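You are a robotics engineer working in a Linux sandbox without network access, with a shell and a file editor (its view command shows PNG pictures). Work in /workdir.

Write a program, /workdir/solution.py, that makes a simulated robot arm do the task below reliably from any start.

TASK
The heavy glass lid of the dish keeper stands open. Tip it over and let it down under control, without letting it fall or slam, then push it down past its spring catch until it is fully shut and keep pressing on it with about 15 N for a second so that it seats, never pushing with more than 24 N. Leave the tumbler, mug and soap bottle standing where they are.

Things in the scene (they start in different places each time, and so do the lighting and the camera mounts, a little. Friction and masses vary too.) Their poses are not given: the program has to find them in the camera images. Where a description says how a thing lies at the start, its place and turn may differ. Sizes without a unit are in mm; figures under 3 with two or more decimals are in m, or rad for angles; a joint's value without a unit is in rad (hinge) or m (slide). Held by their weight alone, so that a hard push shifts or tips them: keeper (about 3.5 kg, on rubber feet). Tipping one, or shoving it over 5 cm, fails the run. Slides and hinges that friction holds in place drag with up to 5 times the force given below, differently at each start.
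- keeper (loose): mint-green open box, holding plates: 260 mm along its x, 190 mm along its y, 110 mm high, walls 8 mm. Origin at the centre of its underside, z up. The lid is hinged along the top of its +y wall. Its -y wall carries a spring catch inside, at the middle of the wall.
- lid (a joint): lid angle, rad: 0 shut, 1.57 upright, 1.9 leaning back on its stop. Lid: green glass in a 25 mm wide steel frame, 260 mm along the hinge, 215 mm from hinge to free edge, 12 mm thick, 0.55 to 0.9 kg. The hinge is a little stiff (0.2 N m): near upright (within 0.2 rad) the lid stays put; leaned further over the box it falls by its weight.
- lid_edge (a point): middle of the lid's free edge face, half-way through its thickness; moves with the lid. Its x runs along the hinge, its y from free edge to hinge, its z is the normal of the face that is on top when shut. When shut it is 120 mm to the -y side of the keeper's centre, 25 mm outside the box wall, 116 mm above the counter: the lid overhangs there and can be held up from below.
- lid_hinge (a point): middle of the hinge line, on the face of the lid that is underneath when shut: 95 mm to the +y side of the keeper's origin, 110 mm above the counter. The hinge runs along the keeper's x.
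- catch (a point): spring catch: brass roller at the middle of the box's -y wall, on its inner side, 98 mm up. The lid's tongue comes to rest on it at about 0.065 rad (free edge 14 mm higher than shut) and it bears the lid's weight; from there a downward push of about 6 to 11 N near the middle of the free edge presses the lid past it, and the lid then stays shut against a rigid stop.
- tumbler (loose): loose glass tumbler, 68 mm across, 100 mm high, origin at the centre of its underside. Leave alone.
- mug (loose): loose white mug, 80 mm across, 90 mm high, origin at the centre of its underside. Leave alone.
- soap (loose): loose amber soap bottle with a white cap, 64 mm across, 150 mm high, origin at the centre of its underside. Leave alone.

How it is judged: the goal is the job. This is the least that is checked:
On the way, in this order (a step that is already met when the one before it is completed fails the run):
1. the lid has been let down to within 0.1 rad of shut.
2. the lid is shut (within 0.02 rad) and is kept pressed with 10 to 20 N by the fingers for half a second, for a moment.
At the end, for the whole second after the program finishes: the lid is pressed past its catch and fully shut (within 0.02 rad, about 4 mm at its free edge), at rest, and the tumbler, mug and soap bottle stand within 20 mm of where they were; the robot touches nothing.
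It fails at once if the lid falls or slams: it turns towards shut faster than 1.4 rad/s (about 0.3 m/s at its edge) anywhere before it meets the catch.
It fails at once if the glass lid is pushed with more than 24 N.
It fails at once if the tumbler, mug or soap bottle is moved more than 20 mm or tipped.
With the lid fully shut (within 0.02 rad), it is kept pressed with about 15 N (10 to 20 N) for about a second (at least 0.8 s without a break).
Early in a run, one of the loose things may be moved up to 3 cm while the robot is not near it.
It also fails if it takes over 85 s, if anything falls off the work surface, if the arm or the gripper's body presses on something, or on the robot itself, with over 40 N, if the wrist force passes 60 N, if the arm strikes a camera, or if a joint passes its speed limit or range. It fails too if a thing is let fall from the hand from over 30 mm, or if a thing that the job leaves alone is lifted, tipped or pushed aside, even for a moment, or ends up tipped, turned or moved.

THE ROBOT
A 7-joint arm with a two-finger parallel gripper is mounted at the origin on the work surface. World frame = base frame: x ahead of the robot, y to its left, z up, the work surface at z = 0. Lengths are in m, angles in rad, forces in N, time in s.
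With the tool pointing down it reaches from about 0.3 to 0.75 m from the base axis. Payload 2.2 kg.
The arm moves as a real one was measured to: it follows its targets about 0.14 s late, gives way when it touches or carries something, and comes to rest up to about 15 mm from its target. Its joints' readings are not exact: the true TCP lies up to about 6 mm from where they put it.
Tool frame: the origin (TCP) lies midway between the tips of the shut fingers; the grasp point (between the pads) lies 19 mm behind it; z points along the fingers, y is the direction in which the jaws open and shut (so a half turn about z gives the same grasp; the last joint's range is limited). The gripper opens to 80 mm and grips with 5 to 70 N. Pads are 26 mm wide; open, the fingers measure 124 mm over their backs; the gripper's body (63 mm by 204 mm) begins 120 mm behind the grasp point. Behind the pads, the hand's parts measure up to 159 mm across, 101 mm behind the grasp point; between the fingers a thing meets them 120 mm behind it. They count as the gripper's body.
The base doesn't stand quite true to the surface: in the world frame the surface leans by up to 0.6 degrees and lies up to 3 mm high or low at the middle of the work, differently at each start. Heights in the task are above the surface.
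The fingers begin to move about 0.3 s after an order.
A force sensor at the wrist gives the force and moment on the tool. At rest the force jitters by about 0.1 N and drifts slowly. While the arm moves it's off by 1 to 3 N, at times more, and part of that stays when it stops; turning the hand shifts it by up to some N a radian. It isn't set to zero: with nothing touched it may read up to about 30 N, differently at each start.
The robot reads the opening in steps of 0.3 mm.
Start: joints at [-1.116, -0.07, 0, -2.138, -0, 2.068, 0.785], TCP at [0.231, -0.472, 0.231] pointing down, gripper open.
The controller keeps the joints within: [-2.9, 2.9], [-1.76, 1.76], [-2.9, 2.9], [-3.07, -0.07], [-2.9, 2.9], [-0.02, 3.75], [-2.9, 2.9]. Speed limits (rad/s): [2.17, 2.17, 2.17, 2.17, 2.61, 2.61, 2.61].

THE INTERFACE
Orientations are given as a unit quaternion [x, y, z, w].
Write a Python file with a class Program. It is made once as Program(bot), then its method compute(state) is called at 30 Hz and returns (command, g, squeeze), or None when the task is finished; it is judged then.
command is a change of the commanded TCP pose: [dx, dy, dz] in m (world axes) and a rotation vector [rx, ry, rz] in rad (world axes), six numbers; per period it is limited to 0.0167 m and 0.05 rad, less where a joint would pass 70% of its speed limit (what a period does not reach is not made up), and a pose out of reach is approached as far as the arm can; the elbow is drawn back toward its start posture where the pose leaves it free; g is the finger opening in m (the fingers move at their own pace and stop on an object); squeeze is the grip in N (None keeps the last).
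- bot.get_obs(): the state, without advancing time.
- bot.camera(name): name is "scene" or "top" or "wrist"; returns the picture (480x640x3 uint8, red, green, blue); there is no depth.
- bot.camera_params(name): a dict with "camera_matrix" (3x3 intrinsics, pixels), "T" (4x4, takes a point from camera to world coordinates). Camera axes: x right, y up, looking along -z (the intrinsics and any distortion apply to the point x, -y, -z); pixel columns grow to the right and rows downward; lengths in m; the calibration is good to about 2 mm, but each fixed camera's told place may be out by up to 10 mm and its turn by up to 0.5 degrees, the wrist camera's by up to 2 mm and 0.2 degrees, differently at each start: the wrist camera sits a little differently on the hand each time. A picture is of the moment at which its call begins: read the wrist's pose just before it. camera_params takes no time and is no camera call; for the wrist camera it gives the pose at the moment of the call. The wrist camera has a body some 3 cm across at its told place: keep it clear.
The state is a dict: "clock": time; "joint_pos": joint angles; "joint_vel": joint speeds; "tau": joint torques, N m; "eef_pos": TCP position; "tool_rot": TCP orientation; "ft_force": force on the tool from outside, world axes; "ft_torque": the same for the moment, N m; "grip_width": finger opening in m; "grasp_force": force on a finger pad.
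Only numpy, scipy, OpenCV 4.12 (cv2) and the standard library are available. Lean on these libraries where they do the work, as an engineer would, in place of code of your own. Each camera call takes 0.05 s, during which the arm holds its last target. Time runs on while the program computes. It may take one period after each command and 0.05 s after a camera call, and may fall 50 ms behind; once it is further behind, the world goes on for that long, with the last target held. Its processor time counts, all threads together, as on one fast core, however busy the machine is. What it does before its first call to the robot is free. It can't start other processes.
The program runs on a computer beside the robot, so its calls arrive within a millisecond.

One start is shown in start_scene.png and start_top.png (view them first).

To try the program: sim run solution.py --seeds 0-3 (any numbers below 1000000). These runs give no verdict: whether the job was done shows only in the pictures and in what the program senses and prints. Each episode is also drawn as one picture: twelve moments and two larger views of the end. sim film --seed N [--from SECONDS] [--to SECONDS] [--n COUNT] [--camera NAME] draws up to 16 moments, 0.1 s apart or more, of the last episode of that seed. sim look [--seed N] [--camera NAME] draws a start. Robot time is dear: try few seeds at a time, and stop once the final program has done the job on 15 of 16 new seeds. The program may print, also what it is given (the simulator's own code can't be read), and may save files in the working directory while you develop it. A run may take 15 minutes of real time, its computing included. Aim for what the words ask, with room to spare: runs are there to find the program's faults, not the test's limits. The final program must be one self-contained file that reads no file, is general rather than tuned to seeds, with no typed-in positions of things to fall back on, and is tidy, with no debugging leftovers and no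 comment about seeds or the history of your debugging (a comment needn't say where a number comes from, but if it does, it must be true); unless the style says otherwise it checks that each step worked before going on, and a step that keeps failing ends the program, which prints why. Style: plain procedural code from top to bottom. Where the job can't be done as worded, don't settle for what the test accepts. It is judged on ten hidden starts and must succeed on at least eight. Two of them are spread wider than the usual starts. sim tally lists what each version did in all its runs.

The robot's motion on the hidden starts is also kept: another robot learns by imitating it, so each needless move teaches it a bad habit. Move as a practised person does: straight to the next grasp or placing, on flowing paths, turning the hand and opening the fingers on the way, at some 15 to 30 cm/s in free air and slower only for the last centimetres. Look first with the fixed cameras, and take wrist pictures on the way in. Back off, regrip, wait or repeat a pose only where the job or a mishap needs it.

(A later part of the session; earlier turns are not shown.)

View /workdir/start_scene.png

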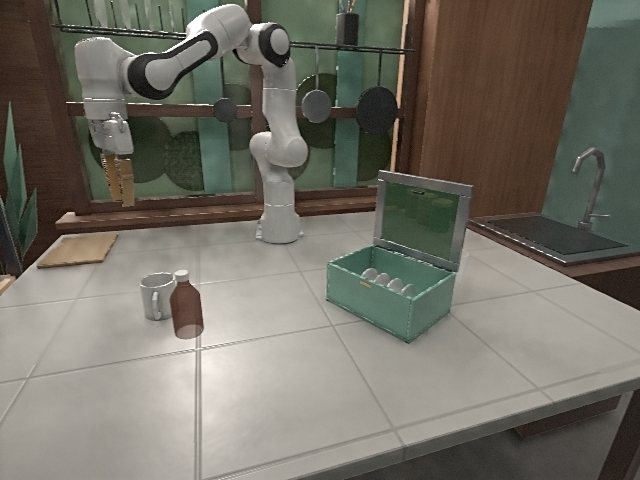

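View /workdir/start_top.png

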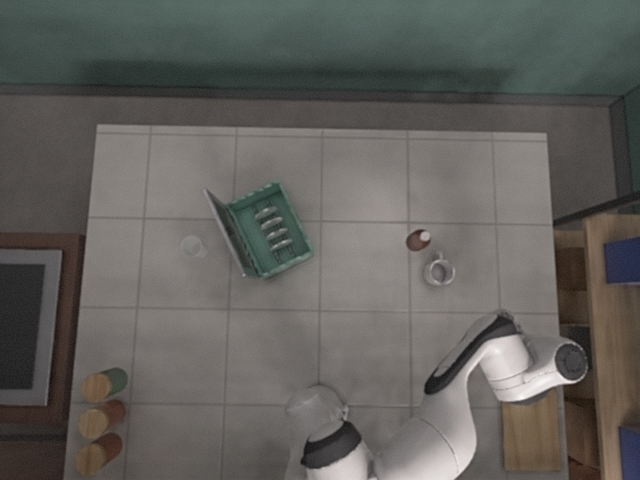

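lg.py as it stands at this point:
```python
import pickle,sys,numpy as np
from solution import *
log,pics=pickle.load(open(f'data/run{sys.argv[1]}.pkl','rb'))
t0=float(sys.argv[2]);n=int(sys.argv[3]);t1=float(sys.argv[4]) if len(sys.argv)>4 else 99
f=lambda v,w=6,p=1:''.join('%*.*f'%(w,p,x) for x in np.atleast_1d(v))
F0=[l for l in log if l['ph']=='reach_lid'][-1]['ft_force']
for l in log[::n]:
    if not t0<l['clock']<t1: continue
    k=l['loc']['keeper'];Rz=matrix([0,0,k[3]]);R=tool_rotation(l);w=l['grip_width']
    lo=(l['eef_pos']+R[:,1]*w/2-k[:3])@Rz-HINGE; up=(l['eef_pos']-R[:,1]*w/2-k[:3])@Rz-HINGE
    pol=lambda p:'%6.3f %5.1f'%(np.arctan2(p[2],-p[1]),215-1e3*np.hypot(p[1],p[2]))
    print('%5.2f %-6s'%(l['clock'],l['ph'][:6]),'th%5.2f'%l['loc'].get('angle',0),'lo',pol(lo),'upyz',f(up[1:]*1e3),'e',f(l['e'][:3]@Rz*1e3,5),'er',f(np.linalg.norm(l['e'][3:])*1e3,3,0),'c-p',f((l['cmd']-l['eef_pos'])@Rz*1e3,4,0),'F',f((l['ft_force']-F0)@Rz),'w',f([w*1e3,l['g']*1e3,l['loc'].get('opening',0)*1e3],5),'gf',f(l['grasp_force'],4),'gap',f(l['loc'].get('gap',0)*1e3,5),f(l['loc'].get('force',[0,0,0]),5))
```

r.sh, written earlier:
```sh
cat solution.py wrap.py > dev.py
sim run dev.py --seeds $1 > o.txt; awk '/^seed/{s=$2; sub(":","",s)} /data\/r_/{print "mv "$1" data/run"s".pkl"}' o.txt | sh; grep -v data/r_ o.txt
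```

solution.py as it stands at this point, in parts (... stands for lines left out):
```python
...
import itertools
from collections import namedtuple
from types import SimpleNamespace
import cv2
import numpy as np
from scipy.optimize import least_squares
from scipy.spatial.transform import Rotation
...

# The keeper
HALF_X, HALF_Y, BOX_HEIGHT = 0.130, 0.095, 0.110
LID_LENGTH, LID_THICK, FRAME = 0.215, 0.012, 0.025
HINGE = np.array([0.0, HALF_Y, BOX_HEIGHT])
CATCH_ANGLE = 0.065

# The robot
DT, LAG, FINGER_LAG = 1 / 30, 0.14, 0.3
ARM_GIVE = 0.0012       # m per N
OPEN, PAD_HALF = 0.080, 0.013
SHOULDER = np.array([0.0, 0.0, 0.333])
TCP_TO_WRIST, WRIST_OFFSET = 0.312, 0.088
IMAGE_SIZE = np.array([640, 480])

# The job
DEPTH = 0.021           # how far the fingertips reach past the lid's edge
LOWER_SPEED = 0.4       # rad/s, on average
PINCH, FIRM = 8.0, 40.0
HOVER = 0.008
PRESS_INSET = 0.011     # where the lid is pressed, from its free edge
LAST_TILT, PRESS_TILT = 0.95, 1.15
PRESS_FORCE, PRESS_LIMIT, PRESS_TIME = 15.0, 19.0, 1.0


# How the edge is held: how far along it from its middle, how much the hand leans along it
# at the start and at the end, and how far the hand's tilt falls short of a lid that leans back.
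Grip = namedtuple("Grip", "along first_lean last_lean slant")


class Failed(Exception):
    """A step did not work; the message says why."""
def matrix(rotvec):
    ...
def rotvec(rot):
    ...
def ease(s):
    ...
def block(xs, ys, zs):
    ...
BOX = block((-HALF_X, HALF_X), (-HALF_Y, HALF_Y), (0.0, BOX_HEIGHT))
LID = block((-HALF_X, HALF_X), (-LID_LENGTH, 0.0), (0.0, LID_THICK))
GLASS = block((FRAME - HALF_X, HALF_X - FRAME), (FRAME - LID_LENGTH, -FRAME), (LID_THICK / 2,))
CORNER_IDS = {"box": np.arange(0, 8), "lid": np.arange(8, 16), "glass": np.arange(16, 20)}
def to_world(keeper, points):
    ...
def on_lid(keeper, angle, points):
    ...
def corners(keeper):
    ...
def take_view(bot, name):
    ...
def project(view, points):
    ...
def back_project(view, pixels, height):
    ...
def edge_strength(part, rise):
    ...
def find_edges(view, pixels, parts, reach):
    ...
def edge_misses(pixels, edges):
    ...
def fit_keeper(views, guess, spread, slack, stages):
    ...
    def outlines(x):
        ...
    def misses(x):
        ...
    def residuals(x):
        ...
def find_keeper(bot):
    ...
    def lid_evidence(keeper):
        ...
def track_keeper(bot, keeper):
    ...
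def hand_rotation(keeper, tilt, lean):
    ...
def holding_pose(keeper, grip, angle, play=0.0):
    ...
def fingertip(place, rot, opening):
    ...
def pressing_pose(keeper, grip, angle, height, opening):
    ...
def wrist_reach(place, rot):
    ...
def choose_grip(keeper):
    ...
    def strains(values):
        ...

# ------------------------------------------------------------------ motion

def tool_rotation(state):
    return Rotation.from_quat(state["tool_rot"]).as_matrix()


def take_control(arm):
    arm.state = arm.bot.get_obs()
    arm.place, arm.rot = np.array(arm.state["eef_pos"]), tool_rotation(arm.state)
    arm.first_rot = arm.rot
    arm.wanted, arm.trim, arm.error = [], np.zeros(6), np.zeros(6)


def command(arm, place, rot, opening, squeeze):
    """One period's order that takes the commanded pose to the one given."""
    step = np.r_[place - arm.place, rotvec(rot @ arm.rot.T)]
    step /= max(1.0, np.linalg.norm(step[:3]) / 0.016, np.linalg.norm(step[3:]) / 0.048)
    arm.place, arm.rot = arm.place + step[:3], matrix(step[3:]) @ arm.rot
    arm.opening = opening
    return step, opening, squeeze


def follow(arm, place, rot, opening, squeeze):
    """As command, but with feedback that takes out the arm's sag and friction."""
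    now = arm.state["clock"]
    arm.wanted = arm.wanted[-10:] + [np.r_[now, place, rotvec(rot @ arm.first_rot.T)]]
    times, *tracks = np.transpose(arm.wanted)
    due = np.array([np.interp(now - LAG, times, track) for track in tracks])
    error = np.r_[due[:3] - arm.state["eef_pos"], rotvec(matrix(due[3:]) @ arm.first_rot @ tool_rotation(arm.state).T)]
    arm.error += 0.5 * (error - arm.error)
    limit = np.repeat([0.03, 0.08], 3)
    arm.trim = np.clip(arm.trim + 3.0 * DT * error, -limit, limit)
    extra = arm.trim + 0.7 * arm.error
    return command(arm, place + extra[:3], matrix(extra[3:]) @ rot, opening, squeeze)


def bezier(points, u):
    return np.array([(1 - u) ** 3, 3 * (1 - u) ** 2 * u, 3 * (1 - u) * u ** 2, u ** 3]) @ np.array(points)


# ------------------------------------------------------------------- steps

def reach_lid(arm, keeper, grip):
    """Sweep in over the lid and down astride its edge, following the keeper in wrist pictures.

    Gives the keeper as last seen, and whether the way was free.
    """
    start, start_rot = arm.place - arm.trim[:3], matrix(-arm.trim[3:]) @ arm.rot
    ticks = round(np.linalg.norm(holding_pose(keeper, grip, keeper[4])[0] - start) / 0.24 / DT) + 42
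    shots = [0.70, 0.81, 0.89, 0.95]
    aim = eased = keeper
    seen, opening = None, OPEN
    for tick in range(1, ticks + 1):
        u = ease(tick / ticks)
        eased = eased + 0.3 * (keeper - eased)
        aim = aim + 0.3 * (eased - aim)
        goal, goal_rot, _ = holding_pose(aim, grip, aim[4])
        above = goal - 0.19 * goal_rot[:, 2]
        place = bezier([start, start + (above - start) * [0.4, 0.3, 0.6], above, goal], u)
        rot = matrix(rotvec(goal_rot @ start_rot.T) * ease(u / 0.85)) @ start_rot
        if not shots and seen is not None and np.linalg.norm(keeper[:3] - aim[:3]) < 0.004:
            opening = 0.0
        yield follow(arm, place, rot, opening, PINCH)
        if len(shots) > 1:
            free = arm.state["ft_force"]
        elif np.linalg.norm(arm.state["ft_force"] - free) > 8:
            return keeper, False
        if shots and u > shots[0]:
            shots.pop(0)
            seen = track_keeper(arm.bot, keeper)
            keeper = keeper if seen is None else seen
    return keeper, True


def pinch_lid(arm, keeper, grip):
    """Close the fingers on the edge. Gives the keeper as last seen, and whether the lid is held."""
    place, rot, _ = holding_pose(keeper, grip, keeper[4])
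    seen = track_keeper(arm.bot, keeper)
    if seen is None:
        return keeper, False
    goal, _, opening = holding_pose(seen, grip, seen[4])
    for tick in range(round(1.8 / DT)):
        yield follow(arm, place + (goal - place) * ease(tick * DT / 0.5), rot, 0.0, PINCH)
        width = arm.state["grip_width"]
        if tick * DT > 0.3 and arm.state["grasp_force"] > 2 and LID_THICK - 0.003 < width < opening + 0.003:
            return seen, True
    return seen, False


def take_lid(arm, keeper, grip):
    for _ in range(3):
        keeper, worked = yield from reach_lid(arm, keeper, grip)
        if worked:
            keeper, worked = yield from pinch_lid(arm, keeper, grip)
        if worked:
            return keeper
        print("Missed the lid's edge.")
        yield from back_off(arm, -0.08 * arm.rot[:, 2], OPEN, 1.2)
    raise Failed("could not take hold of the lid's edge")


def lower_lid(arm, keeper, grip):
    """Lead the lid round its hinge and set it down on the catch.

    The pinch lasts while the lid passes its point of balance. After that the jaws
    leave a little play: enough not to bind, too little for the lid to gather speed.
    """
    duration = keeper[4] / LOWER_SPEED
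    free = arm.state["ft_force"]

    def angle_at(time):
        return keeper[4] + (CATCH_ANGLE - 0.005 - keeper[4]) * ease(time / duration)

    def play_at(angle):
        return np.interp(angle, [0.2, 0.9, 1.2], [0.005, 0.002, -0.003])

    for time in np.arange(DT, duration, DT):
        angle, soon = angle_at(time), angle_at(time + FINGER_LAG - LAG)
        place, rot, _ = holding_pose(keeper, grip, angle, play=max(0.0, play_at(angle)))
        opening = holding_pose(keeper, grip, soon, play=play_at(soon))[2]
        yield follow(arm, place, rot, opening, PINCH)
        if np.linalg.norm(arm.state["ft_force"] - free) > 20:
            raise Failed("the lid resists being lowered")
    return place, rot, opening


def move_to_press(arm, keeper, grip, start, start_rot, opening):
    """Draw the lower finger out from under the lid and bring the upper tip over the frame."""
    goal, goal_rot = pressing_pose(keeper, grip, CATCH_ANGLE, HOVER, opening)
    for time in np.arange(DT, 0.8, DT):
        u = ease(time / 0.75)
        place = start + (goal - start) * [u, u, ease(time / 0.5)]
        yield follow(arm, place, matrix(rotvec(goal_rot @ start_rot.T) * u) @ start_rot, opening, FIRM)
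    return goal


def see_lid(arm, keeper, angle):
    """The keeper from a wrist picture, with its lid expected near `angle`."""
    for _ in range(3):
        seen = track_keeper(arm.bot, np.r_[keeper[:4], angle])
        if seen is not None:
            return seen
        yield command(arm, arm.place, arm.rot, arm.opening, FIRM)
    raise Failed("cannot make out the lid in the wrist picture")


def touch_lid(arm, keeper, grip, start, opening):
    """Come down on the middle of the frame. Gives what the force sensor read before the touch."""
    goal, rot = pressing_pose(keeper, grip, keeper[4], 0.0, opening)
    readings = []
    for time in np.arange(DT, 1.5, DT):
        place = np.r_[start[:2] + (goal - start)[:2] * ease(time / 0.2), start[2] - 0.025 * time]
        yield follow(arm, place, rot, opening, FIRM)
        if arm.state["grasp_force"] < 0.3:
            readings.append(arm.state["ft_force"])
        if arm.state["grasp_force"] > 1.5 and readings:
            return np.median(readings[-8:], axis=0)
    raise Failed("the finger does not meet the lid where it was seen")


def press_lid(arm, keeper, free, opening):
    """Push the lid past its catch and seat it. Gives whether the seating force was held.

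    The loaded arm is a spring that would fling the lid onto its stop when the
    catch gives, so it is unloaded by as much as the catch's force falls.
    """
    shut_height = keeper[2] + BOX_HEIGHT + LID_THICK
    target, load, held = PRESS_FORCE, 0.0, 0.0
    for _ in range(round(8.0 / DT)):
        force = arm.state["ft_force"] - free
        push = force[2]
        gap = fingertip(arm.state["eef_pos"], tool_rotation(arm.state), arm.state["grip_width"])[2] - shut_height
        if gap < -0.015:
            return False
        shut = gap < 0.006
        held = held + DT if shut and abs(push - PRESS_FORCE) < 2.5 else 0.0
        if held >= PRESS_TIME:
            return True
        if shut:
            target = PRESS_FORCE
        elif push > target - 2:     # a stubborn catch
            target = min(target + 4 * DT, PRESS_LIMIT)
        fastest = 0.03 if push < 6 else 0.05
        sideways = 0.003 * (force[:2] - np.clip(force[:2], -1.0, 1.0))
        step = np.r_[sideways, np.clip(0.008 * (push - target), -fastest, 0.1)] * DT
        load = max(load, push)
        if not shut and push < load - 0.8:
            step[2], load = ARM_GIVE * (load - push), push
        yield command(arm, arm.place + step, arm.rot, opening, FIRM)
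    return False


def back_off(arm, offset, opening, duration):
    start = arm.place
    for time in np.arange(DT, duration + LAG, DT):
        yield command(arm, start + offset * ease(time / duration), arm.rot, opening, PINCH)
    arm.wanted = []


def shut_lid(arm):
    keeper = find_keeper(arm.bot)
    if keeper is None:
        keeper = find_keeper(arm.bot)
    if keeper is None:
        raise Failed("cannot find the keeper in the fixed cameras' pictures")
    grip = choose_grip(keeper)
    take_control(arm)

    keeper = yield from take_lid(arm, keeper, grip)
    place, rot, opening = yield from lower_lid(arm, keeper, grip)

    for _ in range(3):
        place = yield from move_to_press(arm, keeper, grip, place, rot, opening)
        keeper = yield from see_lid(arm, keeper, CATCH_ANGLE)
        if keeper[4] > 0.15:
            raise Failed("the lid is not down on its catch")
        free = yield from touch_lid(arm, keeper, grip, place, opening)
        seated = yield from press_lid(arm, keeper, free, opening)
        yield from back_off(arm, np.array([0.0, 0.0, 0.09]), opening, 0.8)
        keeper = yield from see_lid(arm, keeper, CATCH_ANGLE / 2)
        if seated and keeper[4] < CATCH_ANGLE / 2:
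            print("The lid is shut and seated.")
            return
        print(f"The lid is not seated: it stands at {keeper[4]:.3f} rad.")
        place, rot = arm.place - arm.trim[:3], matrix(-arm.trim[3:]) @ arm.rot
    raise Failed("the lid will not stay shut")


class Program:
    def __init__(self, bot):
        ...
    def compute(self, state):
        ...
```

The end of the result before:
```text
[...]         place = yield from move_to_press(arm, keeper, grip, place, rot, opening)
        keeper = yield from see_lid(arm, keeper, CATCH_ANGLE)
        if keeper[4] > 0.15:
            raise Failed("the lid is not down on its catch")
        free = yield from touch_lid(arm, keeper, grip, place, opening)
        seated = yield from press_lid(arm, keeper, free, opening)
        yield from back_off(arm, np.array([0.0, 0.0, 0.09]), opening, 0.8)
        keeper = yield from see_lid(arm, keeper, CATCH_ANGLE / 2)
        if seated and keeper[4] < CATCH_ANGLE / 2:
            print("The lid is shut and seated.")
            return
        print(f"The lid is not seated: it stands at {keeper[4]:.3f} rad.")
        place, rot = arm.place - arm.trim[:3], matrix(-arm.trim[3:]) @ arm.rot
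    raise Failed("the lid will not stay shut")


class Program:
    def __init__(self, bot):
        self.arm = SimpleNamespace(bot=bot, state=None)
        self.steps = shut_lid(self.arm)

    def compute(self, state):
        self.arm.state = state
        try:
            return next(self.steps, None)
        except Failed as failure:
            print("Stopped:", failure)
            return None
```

```bash
cd /workdir; python3 - <<'E'
s=open('solution.py').read()
def rep(a,b):
    global s
    assert s.count(a)==1,a
    s=s.replace(a,b)
rep('''def follow(arm, place, rot, opening, squeeze):
    """As command, but with feedback that takes out the arm's sag and friction."""
''','''def follow(arm, place, rot, opening, squeeze, only_way=None):
    """As command, but with feedback that takes out the arm's sag and friction.

    Where the hand can move along `only_way` alone, it gives way to forces across that.
    """
''')
rep('''    error = np.r_[due[:3] - arm.state["eef_pos"], rotvec(matrix(due[3:]) @ arm.first_rot @ tool_rotation(arm.state).T)]
    arm.error += 0.5 * (error - arm.error)
''','''    turn = matrix(due[3:]) @ arm.first_rot @ tool_rotation(arm.state).T
    error = np.r_[due[:3] - arm.state["eef_pos"], rotvec(turn)]
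    arm.error += 0.5 * (error - arm.error)
    if only_way is not None:
        give = 2 * ARM_GIVE * load_on(arm)
        error[:3] = give + only_way * (only_way @ (error[:3] - give))
''')
rep('''def take_control(arm):''','''def load_on(arm):
    """Force on the tool, counted from the last reading at which it touched nothing."""
    return arm.state["ft_force"] - arm.no_load


def take_control(arm):''')
rep('''    arm.first_rot = arm.rot
''','''    arm.first_rot, arm.no_load = arm.rot, arm.state["ft_force"]
''')
rep('''def bezier(''','''def resting_pose(arm):
    """The pose that follow would have to be given to leave the hand where it is."""
    return arm.place - arm.trim[:3], matrix(-arm.trim[3:]) @ arm.rot


def back_off(arm, offset, opening, duration):
    start = arm.place
    for time in np.arange(DT, duration + LAG, DT):
        yield command(arm, start + offset * ease(time / duration), arm.rot, opening, PINCH)
    arm.wanted, arm.error = [], np.zeros(6)


def bezier(''')
a=s.rindex('def back_off');b=s.index('def shut_lid');s=s[:a]+s[b:]
rep("start, start_rot = arm.place - arm.trim[:3], matrix(-arm.trim[3:]) @ arm.rot","start, start_rot = resting_pose(arm)")
rep("place, rot = arm.place - arm.trim[:3], matrix(-arm.trim[3:]) @ arm.rot","place, rot = resting_pose(arm)")
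rep('''            free = arm.state["ft_force"]
        elif np.linalg.norm(arm.state["ft_force"] - free) > 8:''','''            arm.no_load = arm.state["ft_force"]
        elif np.linalg.norm(load_on(arm)) > 8:''')
rep('''    goal, _, opening = holding_pose(seen, grip, seen[4])
''','''    goal, _, opening = holding_pose(seen, grip, seen[4])
    arm.no_load = arm.state["ft_force"]
''')
rep('''    free = arm.state["ft_force"]

    def angle_at''','''    hinge_axis = matrix([0, 0, keeper[3]])[:, 0]

    def angle_at''')
rep('''        yield follow(arm, place, rot, opening, PINCH)
        if np.linalg.norm(arm.state["ft_force"] - free) > 20:''','''        normal = matrix(-angle * hinge_axis)[:, 2]
        yield follow(arm, place, rot, opening, PINCH, normal if arm.state["grasp_force"] > PINCH / 2 else None)
        if np.linalg.norm(load_on(arm)) > 18:''')
rep('Gives what the force sensor read before the touch."""','The force just before the touch counts as none."""')
rep('''            return np.median(readings[-8:], axis=0)''','''            arm.no_load = np.median(readings[-8:], axis=0)
            return''')
rep("def press_lid(arm, keeper, free, opening):","def press_lid(arm, keeper, opening):")
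rep('force = arm.state["ft_force"] - free','force = load_on(arm)')
rep("free = yield from touch_lid","yield from touch_lid")
rep("press_lid(arm, keeper, free, opening)","press_lid(arm, keeper, opening)")
rep("    arm.opening = opening\n","")
rep("def see_lid(arm, keeper, angle):","def see_lid(arm, keeper, angle, opening):")
rep("arm.opening, FIRM","opening, FIRM")
rep("see_lid(arm, keeper, CATCH_ANGLE)","see_lid(arm, keeper, CATCH_ANGLE, opening)")
rep("see_lid(arm, keeper, CATCH_ANGLE / 2)","see_lid(arm, keeper, CATCH_ANGLE / 2, opening)")
rep('''        if held >= PRESS_TIME:
            return True''','''        if held >= PRESS_TIME:
            print(f"Pressed with {push:.1f} N for {held:.1f} s.")
            return True''')
rep('print("The lid is shut and seated.")','print(f"The lid is shut and seated, at {keeper[4]:.3f} rad.")')
rep('''def take_lid(arm, keeper, grip):
''','''def take_lid(arm, keeper, grip):
    """Get hold of the lid's edge. Gives the keeper as last seen."""
''')
rep('''def shut_lid(arm):
''','''def shut_lid(arm):
    """The whole job, yielding one order per period."""
''')
a=s.index('# The robot');b=s.index('# How the edge')
s=s[:a]+'''# The robot
DT, LAG, FINGER_LAG = 1 / 30, 0.14, 0.3
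ARM_GIVE = 0.0012                   # m per N
OPEN, PAD_HALF = 0.080, 0.013
SHOULDER = np.array([0.0, 0.0, 0.333])
TCP_TO_WRIST, WRIST_OFFSET = 0.312, 0.088
IMAGE_SIZE = np.array([640, 480])

# The job
DEPTH = 0.021                       # how far the fingertips reach past the lid's edge
PINCH, FIRM = 8.0, 40.0             # grip forces
LOWER_SPEED = 0.4                   # rad/s on average, half as much again at most
LAST_TILT, PRESS_TILT = 0.95, 1.15  # steep enough for the hand to clear the soap bottle
HOVER = 0.008                       # height of the fingertip over the lid before pressing
PRESS_INSET = 0.011                 # where the frame is pressed, from the free edge
PRESS_FORCE, PRESS_LIMIT, PRESS_TIME = 15.0, 19.0, 1.0

'''+s[b:]
open('solution.py','w').write(s)
E
cp wrap.py wrap0.py
cat >> wrap.py <<'E'
_cg=choose_grip;_pl=pinch_lid;_pr=press_lid;CNT=[0,0]
def choose_grip(k):
    return Grip(-.03,.45,.45,.35) if k[4]>1.6 else _cg(k)
def pinch_lid(arm,k,g):
    CNT[0]+=1
    if CNT[0]==1 and g.slant<.3: return k,False
    return (yield from _pl(arm,k,g))
def press_lid(arm,k,o):
    CNT[1]+=1
    if CNT[1]==1 and CNT[0]==2: return False
    return (yield from _pr(arm,k,o))
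E
sh r.sh 5-6 | grep -v drawn; cp wrap0.py wrap.py; python3 sm.py 5 6;  python3 lg.py 6 4.6 3 11 | cut -c1-38,56-150; sh r.sh 10 | grep -v trk;  python3 sm.py 10;python3 lg.py 10 5.2 4 8 | cut -c1-38,56-150
```

```text
seed 5: ran (20.37 s, 0.12 s of it while the program computed)
  peaks (forces smoothed over 0.04 s; joint_speed as a share of its limit): {'wrist_N': 17.5, 'joint_speed': 0.26}
  printed:
    trk 3.03 (array([ 0.477,  0.112, -0.   , -0.257,  1.407]), 72, 76) 
    trk 3.45 (array([ 0.476,  0.108, -0.001, -0.257,  1.429]), 76, 81) 
    trk 3.83 (array([ 0.476,  0.108, -0.001, -0.257,  1.427]), 73, 79) 
    trk 4.18 (array([ 0.451,  0.12 ,  0.   , -0.258,  1.425]), 53, 64) 
    Missed the lid's edge.
    trk 7.27 (array([ 0.45 ,  0.118, -0.   , -0.258,  1.43 ]), 70, 73) 
    trk 7.45 (array([ 0.45 ,  0.119, -0.001, -0.258,  1.43 ]), 67, 73) 
    trk 7.63 (array([ 0.45 ,  0.119, -0.001, -0.258,  1.429]), 67, 75) 
    trk 7.78 (array([ 0.451,  0.119, -0.001, -0.258,  1.429]), 69, 77) 
    trk 8.07 (array([ 0.451,  0.12 ,  0.001, -0.257,  1.422]), 69, 76) 
    trk 13.22 (array([ 0.453,  0.121, -0.001, -0.256,  0.064]), 68, 70) 
    trk 14.80 (array([ 0.452,  0.121, -0.001, -0.257,  0.063]), 54, 56) 
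    The lid is not seated: it stands at 0.063 rad.
    trk 15.65 (array([ 0.453,  0.122, -0.001, -0.258,  0.009]), 50, 60) 
    Pressed with 16.4 N for 1.0 s.
    trk 19.07 (array([ 0.452,  0.122, -0.001, -0.258,  0.001]), 58, 60) 
    The lid is shut and seated, at 0.001 rad.
seed 6: ran (15.9 s, 0.12 s of it while the program computed)
  peaks (forces smoothed over 0.04 s; joint_speed as a share of its limit): {'wrist_N': 16.99, 'joint_speed': 0.68}
  printed:
    trk 3.17 (array([ 0.532,  0.074,  0.003, -0.329,  1.737]), 67, 70) 
    trk 3.62 (array([ 0.556,  0.07 ,  0.001, -0.33 ,  1.74 ]), 67, 73) 
    trk 3.97 (array([ 0.557,  0.069, -0.001, -0.328,  1.745]), 63, 78) 
    trk 4.35 (array([ 0.557,  0.068,  0.   , -0.329,  1.741]), 66, 79) 
    trk 5.00 (array([ 0.557,  0.068,  0.002, -0.327,  1.737]), 59, 62) 
    trk 10.55 (array([ 0.559,  0.068,  0.001, -0.324,  0.066]), 66, 66) 
    Pressed with 14.0 N for 1.0 s.
    trk 14.60 (array([ 0.559,  0.068,  0.001, -0.324,  0.001]), 61, 63) 
    The lid is shut and seated, at 0.001 rad.
2 run
 4.62 reach_ th 0.00 lo  1.576  21.4 ue  -1.3 -1.9 -0.4 er   1 c-p    7   9  -6 F   -0.5  -0.0   0.4 w  80.1  0.0  0.0 gf  0.0 gap   
 4.72 reach_ th 0.00 lo  1.595  25.1 ue  -0.2 -2.7 -1.4 er   1 c-p    8   6  -6 F   -0.7   0.2   0.3 w  76.7  0.0  0.0 gf  0.0 gap   
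 4.82 reach_ th 0.00 lo  1.621  28.4 ue  -0.3 -2.6 -1.3 er   1 c-p    7   5  -5 F   -0.3   0.5   0.5 w  67.6  0.0  0.0 gf  0.0 gap   
 4.92 reach_ th 0.00 lo  1.646  31.1 ue  -1.4 -1.8 -0.2 er   3 c-p    3   6  -1 F    0.0   0.0   0.0 w  57.7  0.0  0.0 gf  0.0 gap   
 5.07 pinch_ th 0.00 lo  1.689  32.6 ue  -2.3 -1.6  1.7 er   5 c-p    0   5   5 F   -0.1  -0.1   0.1 w  42.6  0.0 22.3 gf  0.0 gap   
 5.17 pinch_ th 0.00 lo  1.719  30.7 ue  -2.1 -2.2  2.2 er   6 c-p    0   3   6 F   -0.1   0.1   0.5 w  32.7  0.0 22.3 gf  0.0 gap   
 5.27 pinch_ th 0.00 lo  1.746  28.3 ue  -1.6 -3.0  1.7 er   5 c-p    1   1   6 F   -0.8  -1.9  -1.2 w  22.7  0.0 22.3 gf  0.9 gap   
 5.37 lower_ th 1.74 lo  1.756  28.6 ue  -1.7 -2.7  1.6 er   5 c-p    0   0   6 F    1.0   0.8  -2.7 w  18.5 19.3 19.3 gf  7.5 gap   
 5.47 lower_ th 1.73 lo  1.756  28.7 ue  -1.7 -2.8  2.0 er   6 c-p    2  -2   5 F    1.4   2.0  -2.5 w  18.5 19.2 19.2 gf  7.6 gap   
 5.57 lower_ th 1.72 lo  1.754  28.7 ue  -1.8 -3.1  2.6 er   6 c-p    2  -4   4 F    0.4   1.8  -1.8 w  18.5 19.1 19.1 gf  7.7 gap   
 5.67 lower_ th 1.71 lo  1.753  29.0 ue  -2.0 -4.0  3.0 er   6 c-p    1  -9   5 F   -2.4   1.5   0.7 w  18.7 18.9 18.9 gf  7.9 gap   
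 5.77 lower_ th 1.69 lo  1.751  29.4 ue  -2.3 -6.0  3.6 er   5 c-p   -3 -16   8 F   -5.2   2.2   2.1 w  19.3 18.6 18.6 gf  5.8 gap   
 5.87 lower_ th 1.67 lo  1.748  29.4 ue  -2.3 -8.5  4.1 er   4 c-p   -5 -24  10 F   -1.9   3.6   0.1 w  19.3 18.3 18.3 gf  7.7 gap   
 5.97 lower_ th 1.64 lo  1.723  29.4 ue  -2.3 -8.9  4.1 er   4 c-p   -6 -27  10 F   -2.4   3.8   0.4 w  19.3 17.9 17.9 gf  6.9 gap   
 6.07 lower_ th 1.61 lo  1.680  29.1 ue  -2.2 -6.5  3.4 er   5 c-p   -7 -25   9 F   -2.0   3.0   0.2 w  19.0 17.3 17.3 gf  3.7 gap   
 6.17 lower_ th 1.58 lo  1.634  28.4 ue  -2.2 -3.3  2.7 er   5 c-p   -8 -22   9 F   -1.0   2.7  -0.6 w  18.5 16.7 16.7 gf  1.8 gap   
 6.27 lower_ th 1.54 lo  1.592  27.8 ue  -2.0 -1.3  2.2 er   6 c-p   -8 -20   8 F   -0.5   2.7  -0.3 w  18.2 15.9 15.9 gf  1.3 gap   
 6.37 lower_ th 1.50 lo  1.554  27.5 ue  -1.9 -0.6  2.0 er   7 c-p   -9 -21   8 F   -0.4   2.7  -1.1 w  17.6 14.9 14.9 gf  1.1 gap   
 6.47 lower_ th 1.45 lo  1.515  27.1 ue  -2.0 -0.5  2.0 er   6 c-p   -9 -22   9 F   -0.2   2.6  -1.4 w  17.0 13.8 13.8 gf  1.0 gap   
 6.57 lower_ th 1.41 lo  1.471  26.6 ue  -1.9 -0.3  2.0 er   7 c-p  -10 -22   9 F   -0.1   2.4  -1.1 w  16.5 12.5 12.5 gf  0.9 gap   
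 6.67 lower_ th 1.36 lo  1.423  25.4 ue  -1.9  0.3  1.6 er   6 c-p  -10 -21   8 F    0.0   2.4  -1.0 w  15.6 11.2 11.2 gf  1.0 gap   
 6.77 lower_ th 1.31 lo  1.373  23.9 ue  -1.7  1.1  1.1 er   6 c-p  -10 -20   6 F    0.7   2.8  -1.6 w  14.5  9.8  9.8 gf  1.2 gap   
 6.87 lower_ th 1.26 lo  1.321  23.0 ue  -1.4  1.8  0.8 er   6 c-p  -10 -19   6 F    1.9   2.5  -2.2 w  13.3 10.1 10.1 gf  1.8 gap   
 6.97 lower_ th 1.20 lo  1.267  22.8 ue  -1.4  2.3  1.4 er   6 c-p  -11 -18   6 F    1.6   2.3  -1.6 w  12.2 12.5 12.5 gf  3.8 gap   
 7.07 lower_ th 1.15 lo  1.215  22.4 ue  -1.5  2.2  1.8 er   6 c-p  -10 -17   3 F    1.6   3.1  -2.3 w  11.4 14.9 14.9 gf  8.0 gap   
 7.17 lower_ th 1.09 lo  1.168  22.0 ue  -1.6  0.8  1.5 er   4 c-p   -9 -18  -0 F    0.8   2.7  -0.9 w  11.4 17.2 17.2 gf  8.0 gap   
 7.27 lower_ th 1.04 lo  1.122  21.9 ue  -1.7 -1.2  0.4 er   3 c-p   -9 -21  -4 F   -0.5   3.3   0.4 w  11.6 19.6 19.6 gf  8.0 gap   
 7.37 lower_ th 0.98 lo  1.062  21.1 ue  -1.8 -1.9 -0.6 er   4 c-p  -10 -21  -7 F   -0.9   1.8   1.9 w  13.3 21.6 21.6 gf  2.3 gap   
 7.47 lower_ th 0.92 lo  0.985  19.7 ue  -1.8 -0.0 -0.8 er   3 c-p  -10 -16  -8 F   -0.1   0.5   1.3 w  15.6 23.1 23.1 gf  0.4 gap   
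 7.57 lower_ th 0.86 lo  0.907  18.5 ue  -1.8  3.1  0.1 er   5 c-p  -11 -10  -7 F   -0.4  -0.5   0.6 w  17.9 24.7 24.7 gf  0.2 gap   
 7.67 lower_ th 0.81 lo  0.841  17.8 ue  -1.6  4.6  0.7 er   7 c-p  -11  -6  -6 F   -0.0   0.4   0.7 w  20.2 26.4 26.4 gf  0.1 gap   
 7.77 lower_ th 0.75 lo  0.783  18.1 ue  -1.1  4.0  0.8 er   7 c-p  -10  -6  -7 F   -0.0   0.0   1.1 w  22.2 28.3 28.3 gf  0.1 gap   
 7.87 lower_ th 0.69 lo  0.727  18.5 ue  -0.3  2.7  0.7 er   6 c-p   -9  -6  -7 F   -0.5  -0.0   1.4 w  23.6 30.2 30.2 gf  0.1 gap   
 7.97 lower_ th 0.64 lo  0.667  18.2 ue   0.3  2.2  0.6 er   4 c-p   -8  -5  -8 F   -0.3  -0.3   0.7 w  25.3 32.3 32.3 gf  0.0 gap   
 8.07 lower_ th 0.58 lo  0.604  17.4 ue   0.7  2.6  0.8 er   4 c-p   -7  -3  -7 F    0.0  -0.7  -0.8 w  27.0 34.5 34.5 gf  0.2 gap   
 8.17 lower_ th 0.53 lo  0.544  16.5 ue   1.2  3.1  0.9 er   3 c-p   -6   0  -7 F    0.1  -0.1   0.2 w  29.0 36.8 36.8 gf  0.1 gap   
 8.27 lower_ th 0.48 lo  0.491  15.9 ue   1.5  3.0  0.4 er   1 c-p   -5   2  -8 F    0.2  -0.2  -0.5 w  31.0 39.3 39.3 gf  0.3 gap   
 8.37 lower_ th 0.43 lo  0.443  15.7 ue   1.8  2.3 -0.7 er   2 c-p   -4   2 -10 F    0.1  -0.9   0.1 w  32.9 41.8 41.8 gf  0.4 gap   
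 8.47 lower_ th 0.38 lo  0.395  15.4 ue   1.8  1.6 -1.7 er   5 c-p   -4   2 -12 F    0.1  -0.5  -0.2 w  35.2 44.5 44.5 gf  0.4 gap   
 8.57 lower_ th 0.33 lo  0.345  15.0 ue   1.8  1.3 -2.3 er   7 c-p   -3   3 -13 F    0.3  -0.1   0.1 w  37.8 47.2 47.2 gf  0.5 gap   
 8.67 lower_ th 0.29 lo  0.296  14.7 ue   1.7  1.2 -2.4 er   8 c-p   -3   4 -13 F    0.5  -1.1  -0.1 w  40.0 50.0 50.0 gf  0.6 gap   
 8.77 lower_ th 0.25 lo  0.248  14.3 ue   1.6  1.2 -2.1 er   9 c-p   -2   6 -13 F    0.2  -1.3   0.0 w  42.6 52.7 52.7 gf  0.8 gap   
 8.87 lower_ th 0.21 lo  0.200  13.8 ue   1.4  1.3 -1.6 er   7 c-p   -2   7 -11 F    0.2  -2.1   0.2 w  45.4 55.4 55.4 gf  1.0 gap   
 8.97 lower_ th 0.18 lo  0.155  13.1 ue   1.3  1.4 -0.7 er   5 c-p   -2   8  -9 F    0.3  -1.4  -0.3 w  48.3 57.9 57.9 gf  1.0 gap   
 9.07 lower_ th 0.15 lo  0.114  12.6 ue   1.2  1.6  0.2 er   2 c-p   -2   9  -7 F    0.1  -1.8  -0.5 w  50.8 60.2 60.2 gf  1.1 gap   
 9.17 lower_ th 0.12 lo  0.077  11.9 ue   1.1  1.7  1.1 er   2 c-p   -2  10  -4 F   -0.3  -2.0  -0.3 w  53.7 62.3 62.3 gf  1.1 gap   
 9.27 lower_ th 0.10 lo  0.044  11.2 ue   1.2  1.8  2.0 er   6 c-p   -1  11  -1 F    0.8  -1.8  -1.0 w  56.2 63.9 63.9 gf  0.9 gap   
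 9.37 lower_ th 0.08 lo  0.016  10.6 ue   1.3  1.9  2.8 er   9 c-p   -0  12   3 F    1.4  -1.1  -1.0 w  58.8 65.1 65.1 gf  0.8 gap   
 9.47 lower_ th 0.07 lo -0.004  10.4 ue   1.4  1.7  3.0 er  11 c-p    0  12   5 F   -0.0  -1.2   0.6 w  60.8 65.8 65.8 gf  0.3 gap   
 9.57 lower_ th 0.06 lo -0.018  12.1 ue   2.0  0.3  2.6 er   8 c-p    2   9   6 F    0.0  -0.3   0.7 w  62.8 65.8 65.8 gf  0.3 gap   
 9.67 lower_ th 0.06 lo -0.026  12.7 ue   2.2 -1.0  1.8 er   5 c-p    3   7   6 F    0.1  -0.2   0.5 w  64.5 65.8 65.8 gf  0.1 gap   
 9.77 move_t th 0.00 lo -0.032  13.1 ue   2.5 -1.6  1.5 er   5 c-p    4   2   9 F   -0.3  -0.0   0.2 w  65.3 65.8 65.8 gf  0.0 gap   
 9.87 move_t th 0.00 lo -0.032  13.0 ue   2.5 -2.5  1.5 er   8 c-p    5  -6  12 F   -0.5  -0.0   0.1 w  65.9 65.8 65.8 gf  0.0 gap   
 9.97 move_t th 0.00 lo -0.018  12.7 ue   1.7 -6.6  1.6 er  15 c-p    3 -21  14 F   -0.9   0.3  -2.6 w  65.9 65.8 65.8 gf  0.8 gap   
10.07 move_t th 0.00 lo  0.014   8.2 ue   0.7-11.4 -0.2 er  32 c-p    2 -34  10 F   -1.0   1.0  -0.7 w  65.9 65.8 65.8 gf  0.2 gap   
10.17 move_t th 0.00 lo  0.067  -4.4 ue  -2.5-12.2 -6.4 er  45 c-p   -5 -38  -7 F    0.0   1.0   1.0 w  65.9 65.8 65.8 gf  0.0 gap   
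10.27 move_t th 0.00 lo  0.097 -22.9 ue  -5.6 -7.6-12.5 er  49 c-p  -12 -28 -22 F    0.3  -0.1   2.1 w  65.9 65.8 65.8 gf  0.0 gap   
10.37 move_t th 0.00 lo  0.085 -39.3 ue  -5.0 -1.3-12.2 er  38 c-p  -11 -13 -23 F   -0.7  -1.0   0.8 w  65.9 65.8 65.8 gf  0.0 gap   
10.47 move_t th 0.00 lo  0.054 -47.9 ue  -1.1  2.0 -5.7 er  19 c-p   -4  -2 -12 F   -0.6  -0.4   0.3 w  65.9 65.8 65.8 gf  0.0 gap   
10.62 touch_ th 0.00 lo  0.024 -49.3 ue   3.3  1.4  2.9 er  10 c-p    6  -1   1 F   -0.0   0.4   0.7 w  65.9 65.8 65.8 gf  0.0 gap   
10.72 touch_ th 0.00 lo  0.018 -49.9 ue   5.1  1.5  5.4 er  19 c-p   10  -0   4 F   -0.9   0.7   1.6 w  65.9 65.8 65.8 gf  0.4 gap   
10.82 touch_ th 0.00 lo  0.018 -50.8 ue   4.7  2.4  4.0 er  18 c-p    9   2   1 F   -0.6   0.3   1.4 w  65.9 65.8 65.8 gf  0.4 gap   
10.92 touch_ th 0.00 lo  0.013 -51.2 ue   2.8  3.0  2.3 er  15 c-p    6   4  -1 F   -1.9  -0.4   3.2 w  65.9 65.8 65.8 gf  1.2 gap   
seed 10: ran (15.37 s, 0.15 s of it while the program computed)
  peaks (forces smoothed over 0.04 s; joint_speed as a share of its limit): {'wrist_N': 15.76, 'joint_speed': 0.25}
  printed:
    Pressed with 15.3 N for 1.0 s.
    The lid is shut and seated, at 0.005 rad.
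seed 10 drawn, picture: /workdir/pics/film_44_10.png
1 run
  10 T14.0 vmax0.33 lean 0.02 w0.69 inset 11.3-14.1 Flow  4.6 gf 8.2/1.0 | tipinset 12.6 dx  -5 catch 11.4 vland  63 Fmax 16.0 2gfmax 15.5 Fend 15.3 2gf 15.2 gap 13.7> 0.1 band1.13 Tp2.5 jl0.91
 5.30 lower_ th 1.57 lo  1.577  22.6 ue  -4.0 -0.6  1.1 er   4 c-p   -8   0   6 F    2.8  -0.2  -2.4 w  11.4  9.1  9.1 gf  8.0 gap   
 5.43 lower_ th 1.56 lo  1.578  22.7 ue  -3.9 -0.7  1.5 er   3 c-p   -7  -2   6 F    1.9   0.6   0.4 w  11.4  9.0  9.0 gf  8.0 gap   
 5.57 lower_ th 1.55 lo  1.578  22.8 ue  -3.9 -1.7  1.7 er   2 c-p   -6  -6   6 F    1.2   1.4   0.5 w  11.4  9.0  9.0 gf  8.0 gap   
 5.70 lower_ th 1.52 lo  1.568  22.7 ue  -3.9 -3.2  1.7 er   2 c-p   -6 -12   6 F    0.8   1.4   0.5 w  11.4  9.0  9.0 gf  8.0 gap   
 5.83 lower_ th 1.49 lo  1.545  22.6 ue  -4.0 -3.8  1.5 er   5 c-p   -7 -16   5 F   -0.1   1.1   0.7 w  11.4  9.1  9.1 gf  8.0 gap   
 5.97 lower_ th 1.45 lo  1.508  22.5 ue  -3.9 -3.7  1.3 er   7 c-p   -7 -18   4 F   -0.2   2.0   1.1 w  11.4  9.4  9.4 gf  8.0 gap   
 6.10 lower_ th 1.40 lo  1.454  22.3 ue  -4.0 -1.7  1.2 er   5 c-p   -8 -16   4 F   -0.1   0.7   0.8 w  11.4  9.7  9.7 gf  8.0 gap   
 6.23 lower_ th 1.34 lo  1.399  22.1 ue  -4.0 -0.1  1.2 er   2 c-p   -8 -15   2 F    0.8   0.9   0.8 w  11.4 10.1 10.1 gf  8.0 gap   
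 6.37 lower_ th 1.28 lo  1.350  21.9 ue  -3.9 -0.7  0.8 er   2 c-p   -6 -17  -0 F    2.7   1.8  -1.0 w  11.4 10.7 10.7 gf  8.0 gap   
 6.50 lower_ th 1.22 lo  1.298  21.7 ue  -3.9 -2.2  0.2 er   6 c-p   -4 -21  -4 F    2.6   1.9  -0.1 w  11.4 12.5 12.5 gf  8.0 gap   
 6.63 lower_ th 1.15 lo  1.231  21.6 ue  -4.0 -2.3 -0.1 er  10 c-p   -2 -22  -6 F    3.1   1.9   1.8 w  11.6 14.5 14.5 gf  8.1 gap   
 6.77 lower_ th 1.08 lo  1.151  21.2 ue  -3.8 -0.7  0.0 er  12 c-p    1 -20  -7 F    3.2   0.6   2.1 w  11.9 16.7 16.7 gf  8.2 gap   
 6.90 lower_ th 1.01 lo  1.069  20.5 ue  -3.7  0.7  0.1 er   9 c-p    3 -17  -7 F    1.9   0.1   2.2 w  13.1 19.0 19.0 gf  4.6 gap   
 7.03 lower_ th 0.93 lo  0.980  19.8 ue  -3.5  2.4  0.5 er   9 c-p    2 -13  -7 F    2.0  -0.3   1.6 w  15.1 20.7 20.7 gf  1.3 gap   
 7.17 lower_ th 0.85 lo  0.889  20.5 ue  -2.6  3.7  2.5 er  11 c-p    3  -9  -4 F    0.7  -1.0  -0.3 w  17.3 22.4 22.4 gf  0.1 gap   
 7.30 lower_ th 0.78 lo  0.807  20.8 ue  -0.8  3.5  3.7 er  11 c-p    5  -8  -2 F    0.7  -1.3  -0.0 w  19.6 24.2 24.2 gf  0.2 gap   
 7.43 lower_ th 0.70 lo  0.739  20.1 ue   0.1  1.9  2.2 er   9 c-p    7  -9  -5 F    0.5  -0.8  -0.2 w  21.0 26.2 26.2 gf  0.2 gap   
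 7.57 lower_ th 0.62 lo  0.666  19.6 ue   0.4  0.6  0.7 er   8 c-p    7  -9  -8 F    0.2  -0.3   0.2 w  22.7 28.3 28.3 gf  0.2 gap   
 7.70 lower_ th 0.55 lo  0.580  19.2 ue   0.5  0.8  1.0 er   8 c-p    8  -7  -7 F    0.5  -1.0   0.2 w  24.7 30.6 30.6 gf  0.3 gap   
 7.83 lower_ th 0.48 lo  0.494  18.5 ue   0.6  1.5  2.3 er   7 c-p    8  -4  -4 F    0.3  -1.3  -0.2 w  26.7 32.9 32.9 gf  0.4 gap   
 7.97 lower_ th 0.41 lo  0.418  17.9 ue   0.6  1.5  2.6 er   7 c-p    8  -2  -2 F   -0.3  -1.7  -0.3 w  29.0 35.5 35.5 gf  0.5 gap   
Traceback (most recent call last):
  File "/workdir/sm.py", line 17, in <module>
    print(f"{s:>4} T{log[-1]['clock']:.1f} vmax{v.max():.2f} lean{float(np.arcsin(tool_rotation(lo[-1])[:,2]@Rz[:,0])):5.2f} w{w.max():.2f} inset{min(ins):5.1f}-{max(ins):4.1f} Flow{np.linalg.norm(F,axis=1).max():5.1f} gf{gf.max():4.1f}/{gf[-30:].max():.1f} | tipinset{215+1e3*tip(pr[-1],-1,k2)[1]:5.1f} dx{1e3*tip(pr[-1],-1,k2)[0]:4.0f} catch{f[~sh,2].max():5.1f} vland{-np.diff(g).min()*30:4.0f} Fmax{np.linalg.norm(f,axis=1).max():5.1f} 2gfmax{2*G.max():5.1f} Fend{f[-1,2]:5.1f} 2gf{2*G[-1]:5.1f} gap{g[1]:5.1f}>{g[-1]:4.1f} band{band:.2f} Tp{len(pr)/30:.1f} jl{lim:.2f}")
                                                                                                                                                                                                                                                                                                                                                        ~~~~~~~~~~~~^^
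ValueError: zero-size array to reduction operation maximum which has no identity
```

```bash
cd /workdir; python3 - <<'E'
s=open('solution.py').read()
def rep(a,b):
    global s
    assert s.count(a)==1,a
    s=s.replace(a,b)
rep('''    for time in np.arange(DT, 0.8, DT):
        u = ease(time / 0.75)
        place = start + (goal - start) * [u, u, ease(time / 0.5)]
        yield follow(arm, place, matrix(rotvec(goal_rot @ start_rot.T) * u) @ start_rot, opening, FIRM)
''','''    duration = max(0.75, np.linalg.norm(goal - start) / 0.055)
    for time in np.arange(DT, duration + DT, DT):
        u = ease(time / duration)
        place = start + (goal - start) * [u, u, ease(1.5 * time / duration) if goal[2] > start[2] else u]
        yield follow(arm, place, matrix(rotvec(goal_rot @ start_rot.T) * u) @ start_rot, opening, FIRM)
        zero_force_if_free(arm)
''')
rep('''    readings = []
''','')
rep('''        if arm.state["grasp_force"] < 0.3:
            readings.append(arm.state["ft_force"])
        if arm.state["grasp_force"] > 1.5 and readings:
            arm.no_load = np.median(readings[-8:], axis=0)
            return''','''        zero_force_if_free(arm)
        if arm.state["grasp_force"] > 1.5 or load_on(arm)[2] > 5:
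            return''')
rep(' The force just before the touch counts as none."""','"""')
rep('''def take_control(arm):''','''def zero_force_if_free(arm):
    if arm.state["grasp_force"] < 0.2:
        arm.no_load = arm.no_load + 0.15 * load_on(arm)


def take_control(arm):''')
rep("counted from the last reading at which it touched nothing","counted from what the sensor read while it touched nothing")
open('solution.py','w').write(s)
E
sim run solution.py --seeds 100-107 | grep -v drawn
```

```text
seed 100: ran (16.2 s, 0.15 s of it while the program computed)
  peaks (forces smoothed over 0.04 s; joint_speed as a share of its limit): {'wrist_N': 15.72, 'joint_speed': 0.3}
  printed:
    Pressed with 15.1 N for 1.0 s.
    The lid is shut and seated, at 0.009 rad.
seed 101: ran (14.95 s, 0.13 s of it while the program computed)
  peaks (forces smoothed over 0.04 s; joint_speed as a share of its limit): {'wrist_N': 15.71, 'joint_speed': 0.2}
  printed:
    Pressed with 15.2 N for 1.0 s.
    The lid is shut and seated, at 0.003 rad.
seed 102: ran (16.16 s, 0.14 s of it while the program computed)
  peaks (forces smoothed over 0.04 s; joint_speed as a share of its limit): {'wrist_N': 16.77, 'joint_speed': 0.29}
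  printed:
    Pressed with 15.9 N for 1.0 s.
    The lid is shut and seated, at 0.002 rad.
seed 103: ran (15.47 s, 0.13 s of it while the program computed)
  peaks (forces smoothed over 0.04 s; joint_speed as a share of its limit): {'wrist_N': 13.85, 'joint_speed': 0.35}
  printed:
    Missed the lid's edge.
    Missed the lid's edge.
    Missed the lid's edge.
    Stopped: could not take hold of the lid's edge
seed 104: ran (15.37 s, 0.12 s of it while the program computed)
  peaks (forces smoothed over 0.04 s; joint_speed as a share of its limit): {'wrist_N': 16.58, 'joint_speed': 0.28}
  printed:
    Pressed with 15.7 N for 1.0 s.
    The lid is shut and seated, at 0.004 rad.
seed 105: ran (15.82 s, 0.13 s of it while the program computed)
  peaks (forces smoothed over 0.04 s; joint_speed as a share of its limit): {'wrist_N': 16.0, 'joint_speed': 0.31}
  printed:
    Pressed with 15.4 N for 1.0 s.
    The lid is shut and seated, at 0.008 rad.
seed 106: ran (15.4 s, 0.15 s of it while the program computed)
  peaks (forces smoothed over 0.04 s; joint_speed as a share of its limit): {'wrist_N': 15.79, 'joint_speed': 0.39}
  printed:
    Pressed with 15.4 N for 1.0 s.
    The lid is shut and seated, at -0.007 rad.
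seed 107: ran (15.38 s, 0.13 s of it while the program computed)
  peaks (forces smoothed over 0.04 s; joint_speed as a share of its limit): {'wrist_N': 15.46, 'joint_speed': 0.2}
  printed:
    Pressed with 15.4 N for 1.0 s.
    The lid is shut and seated, at -0.000 rad.
8 run
```

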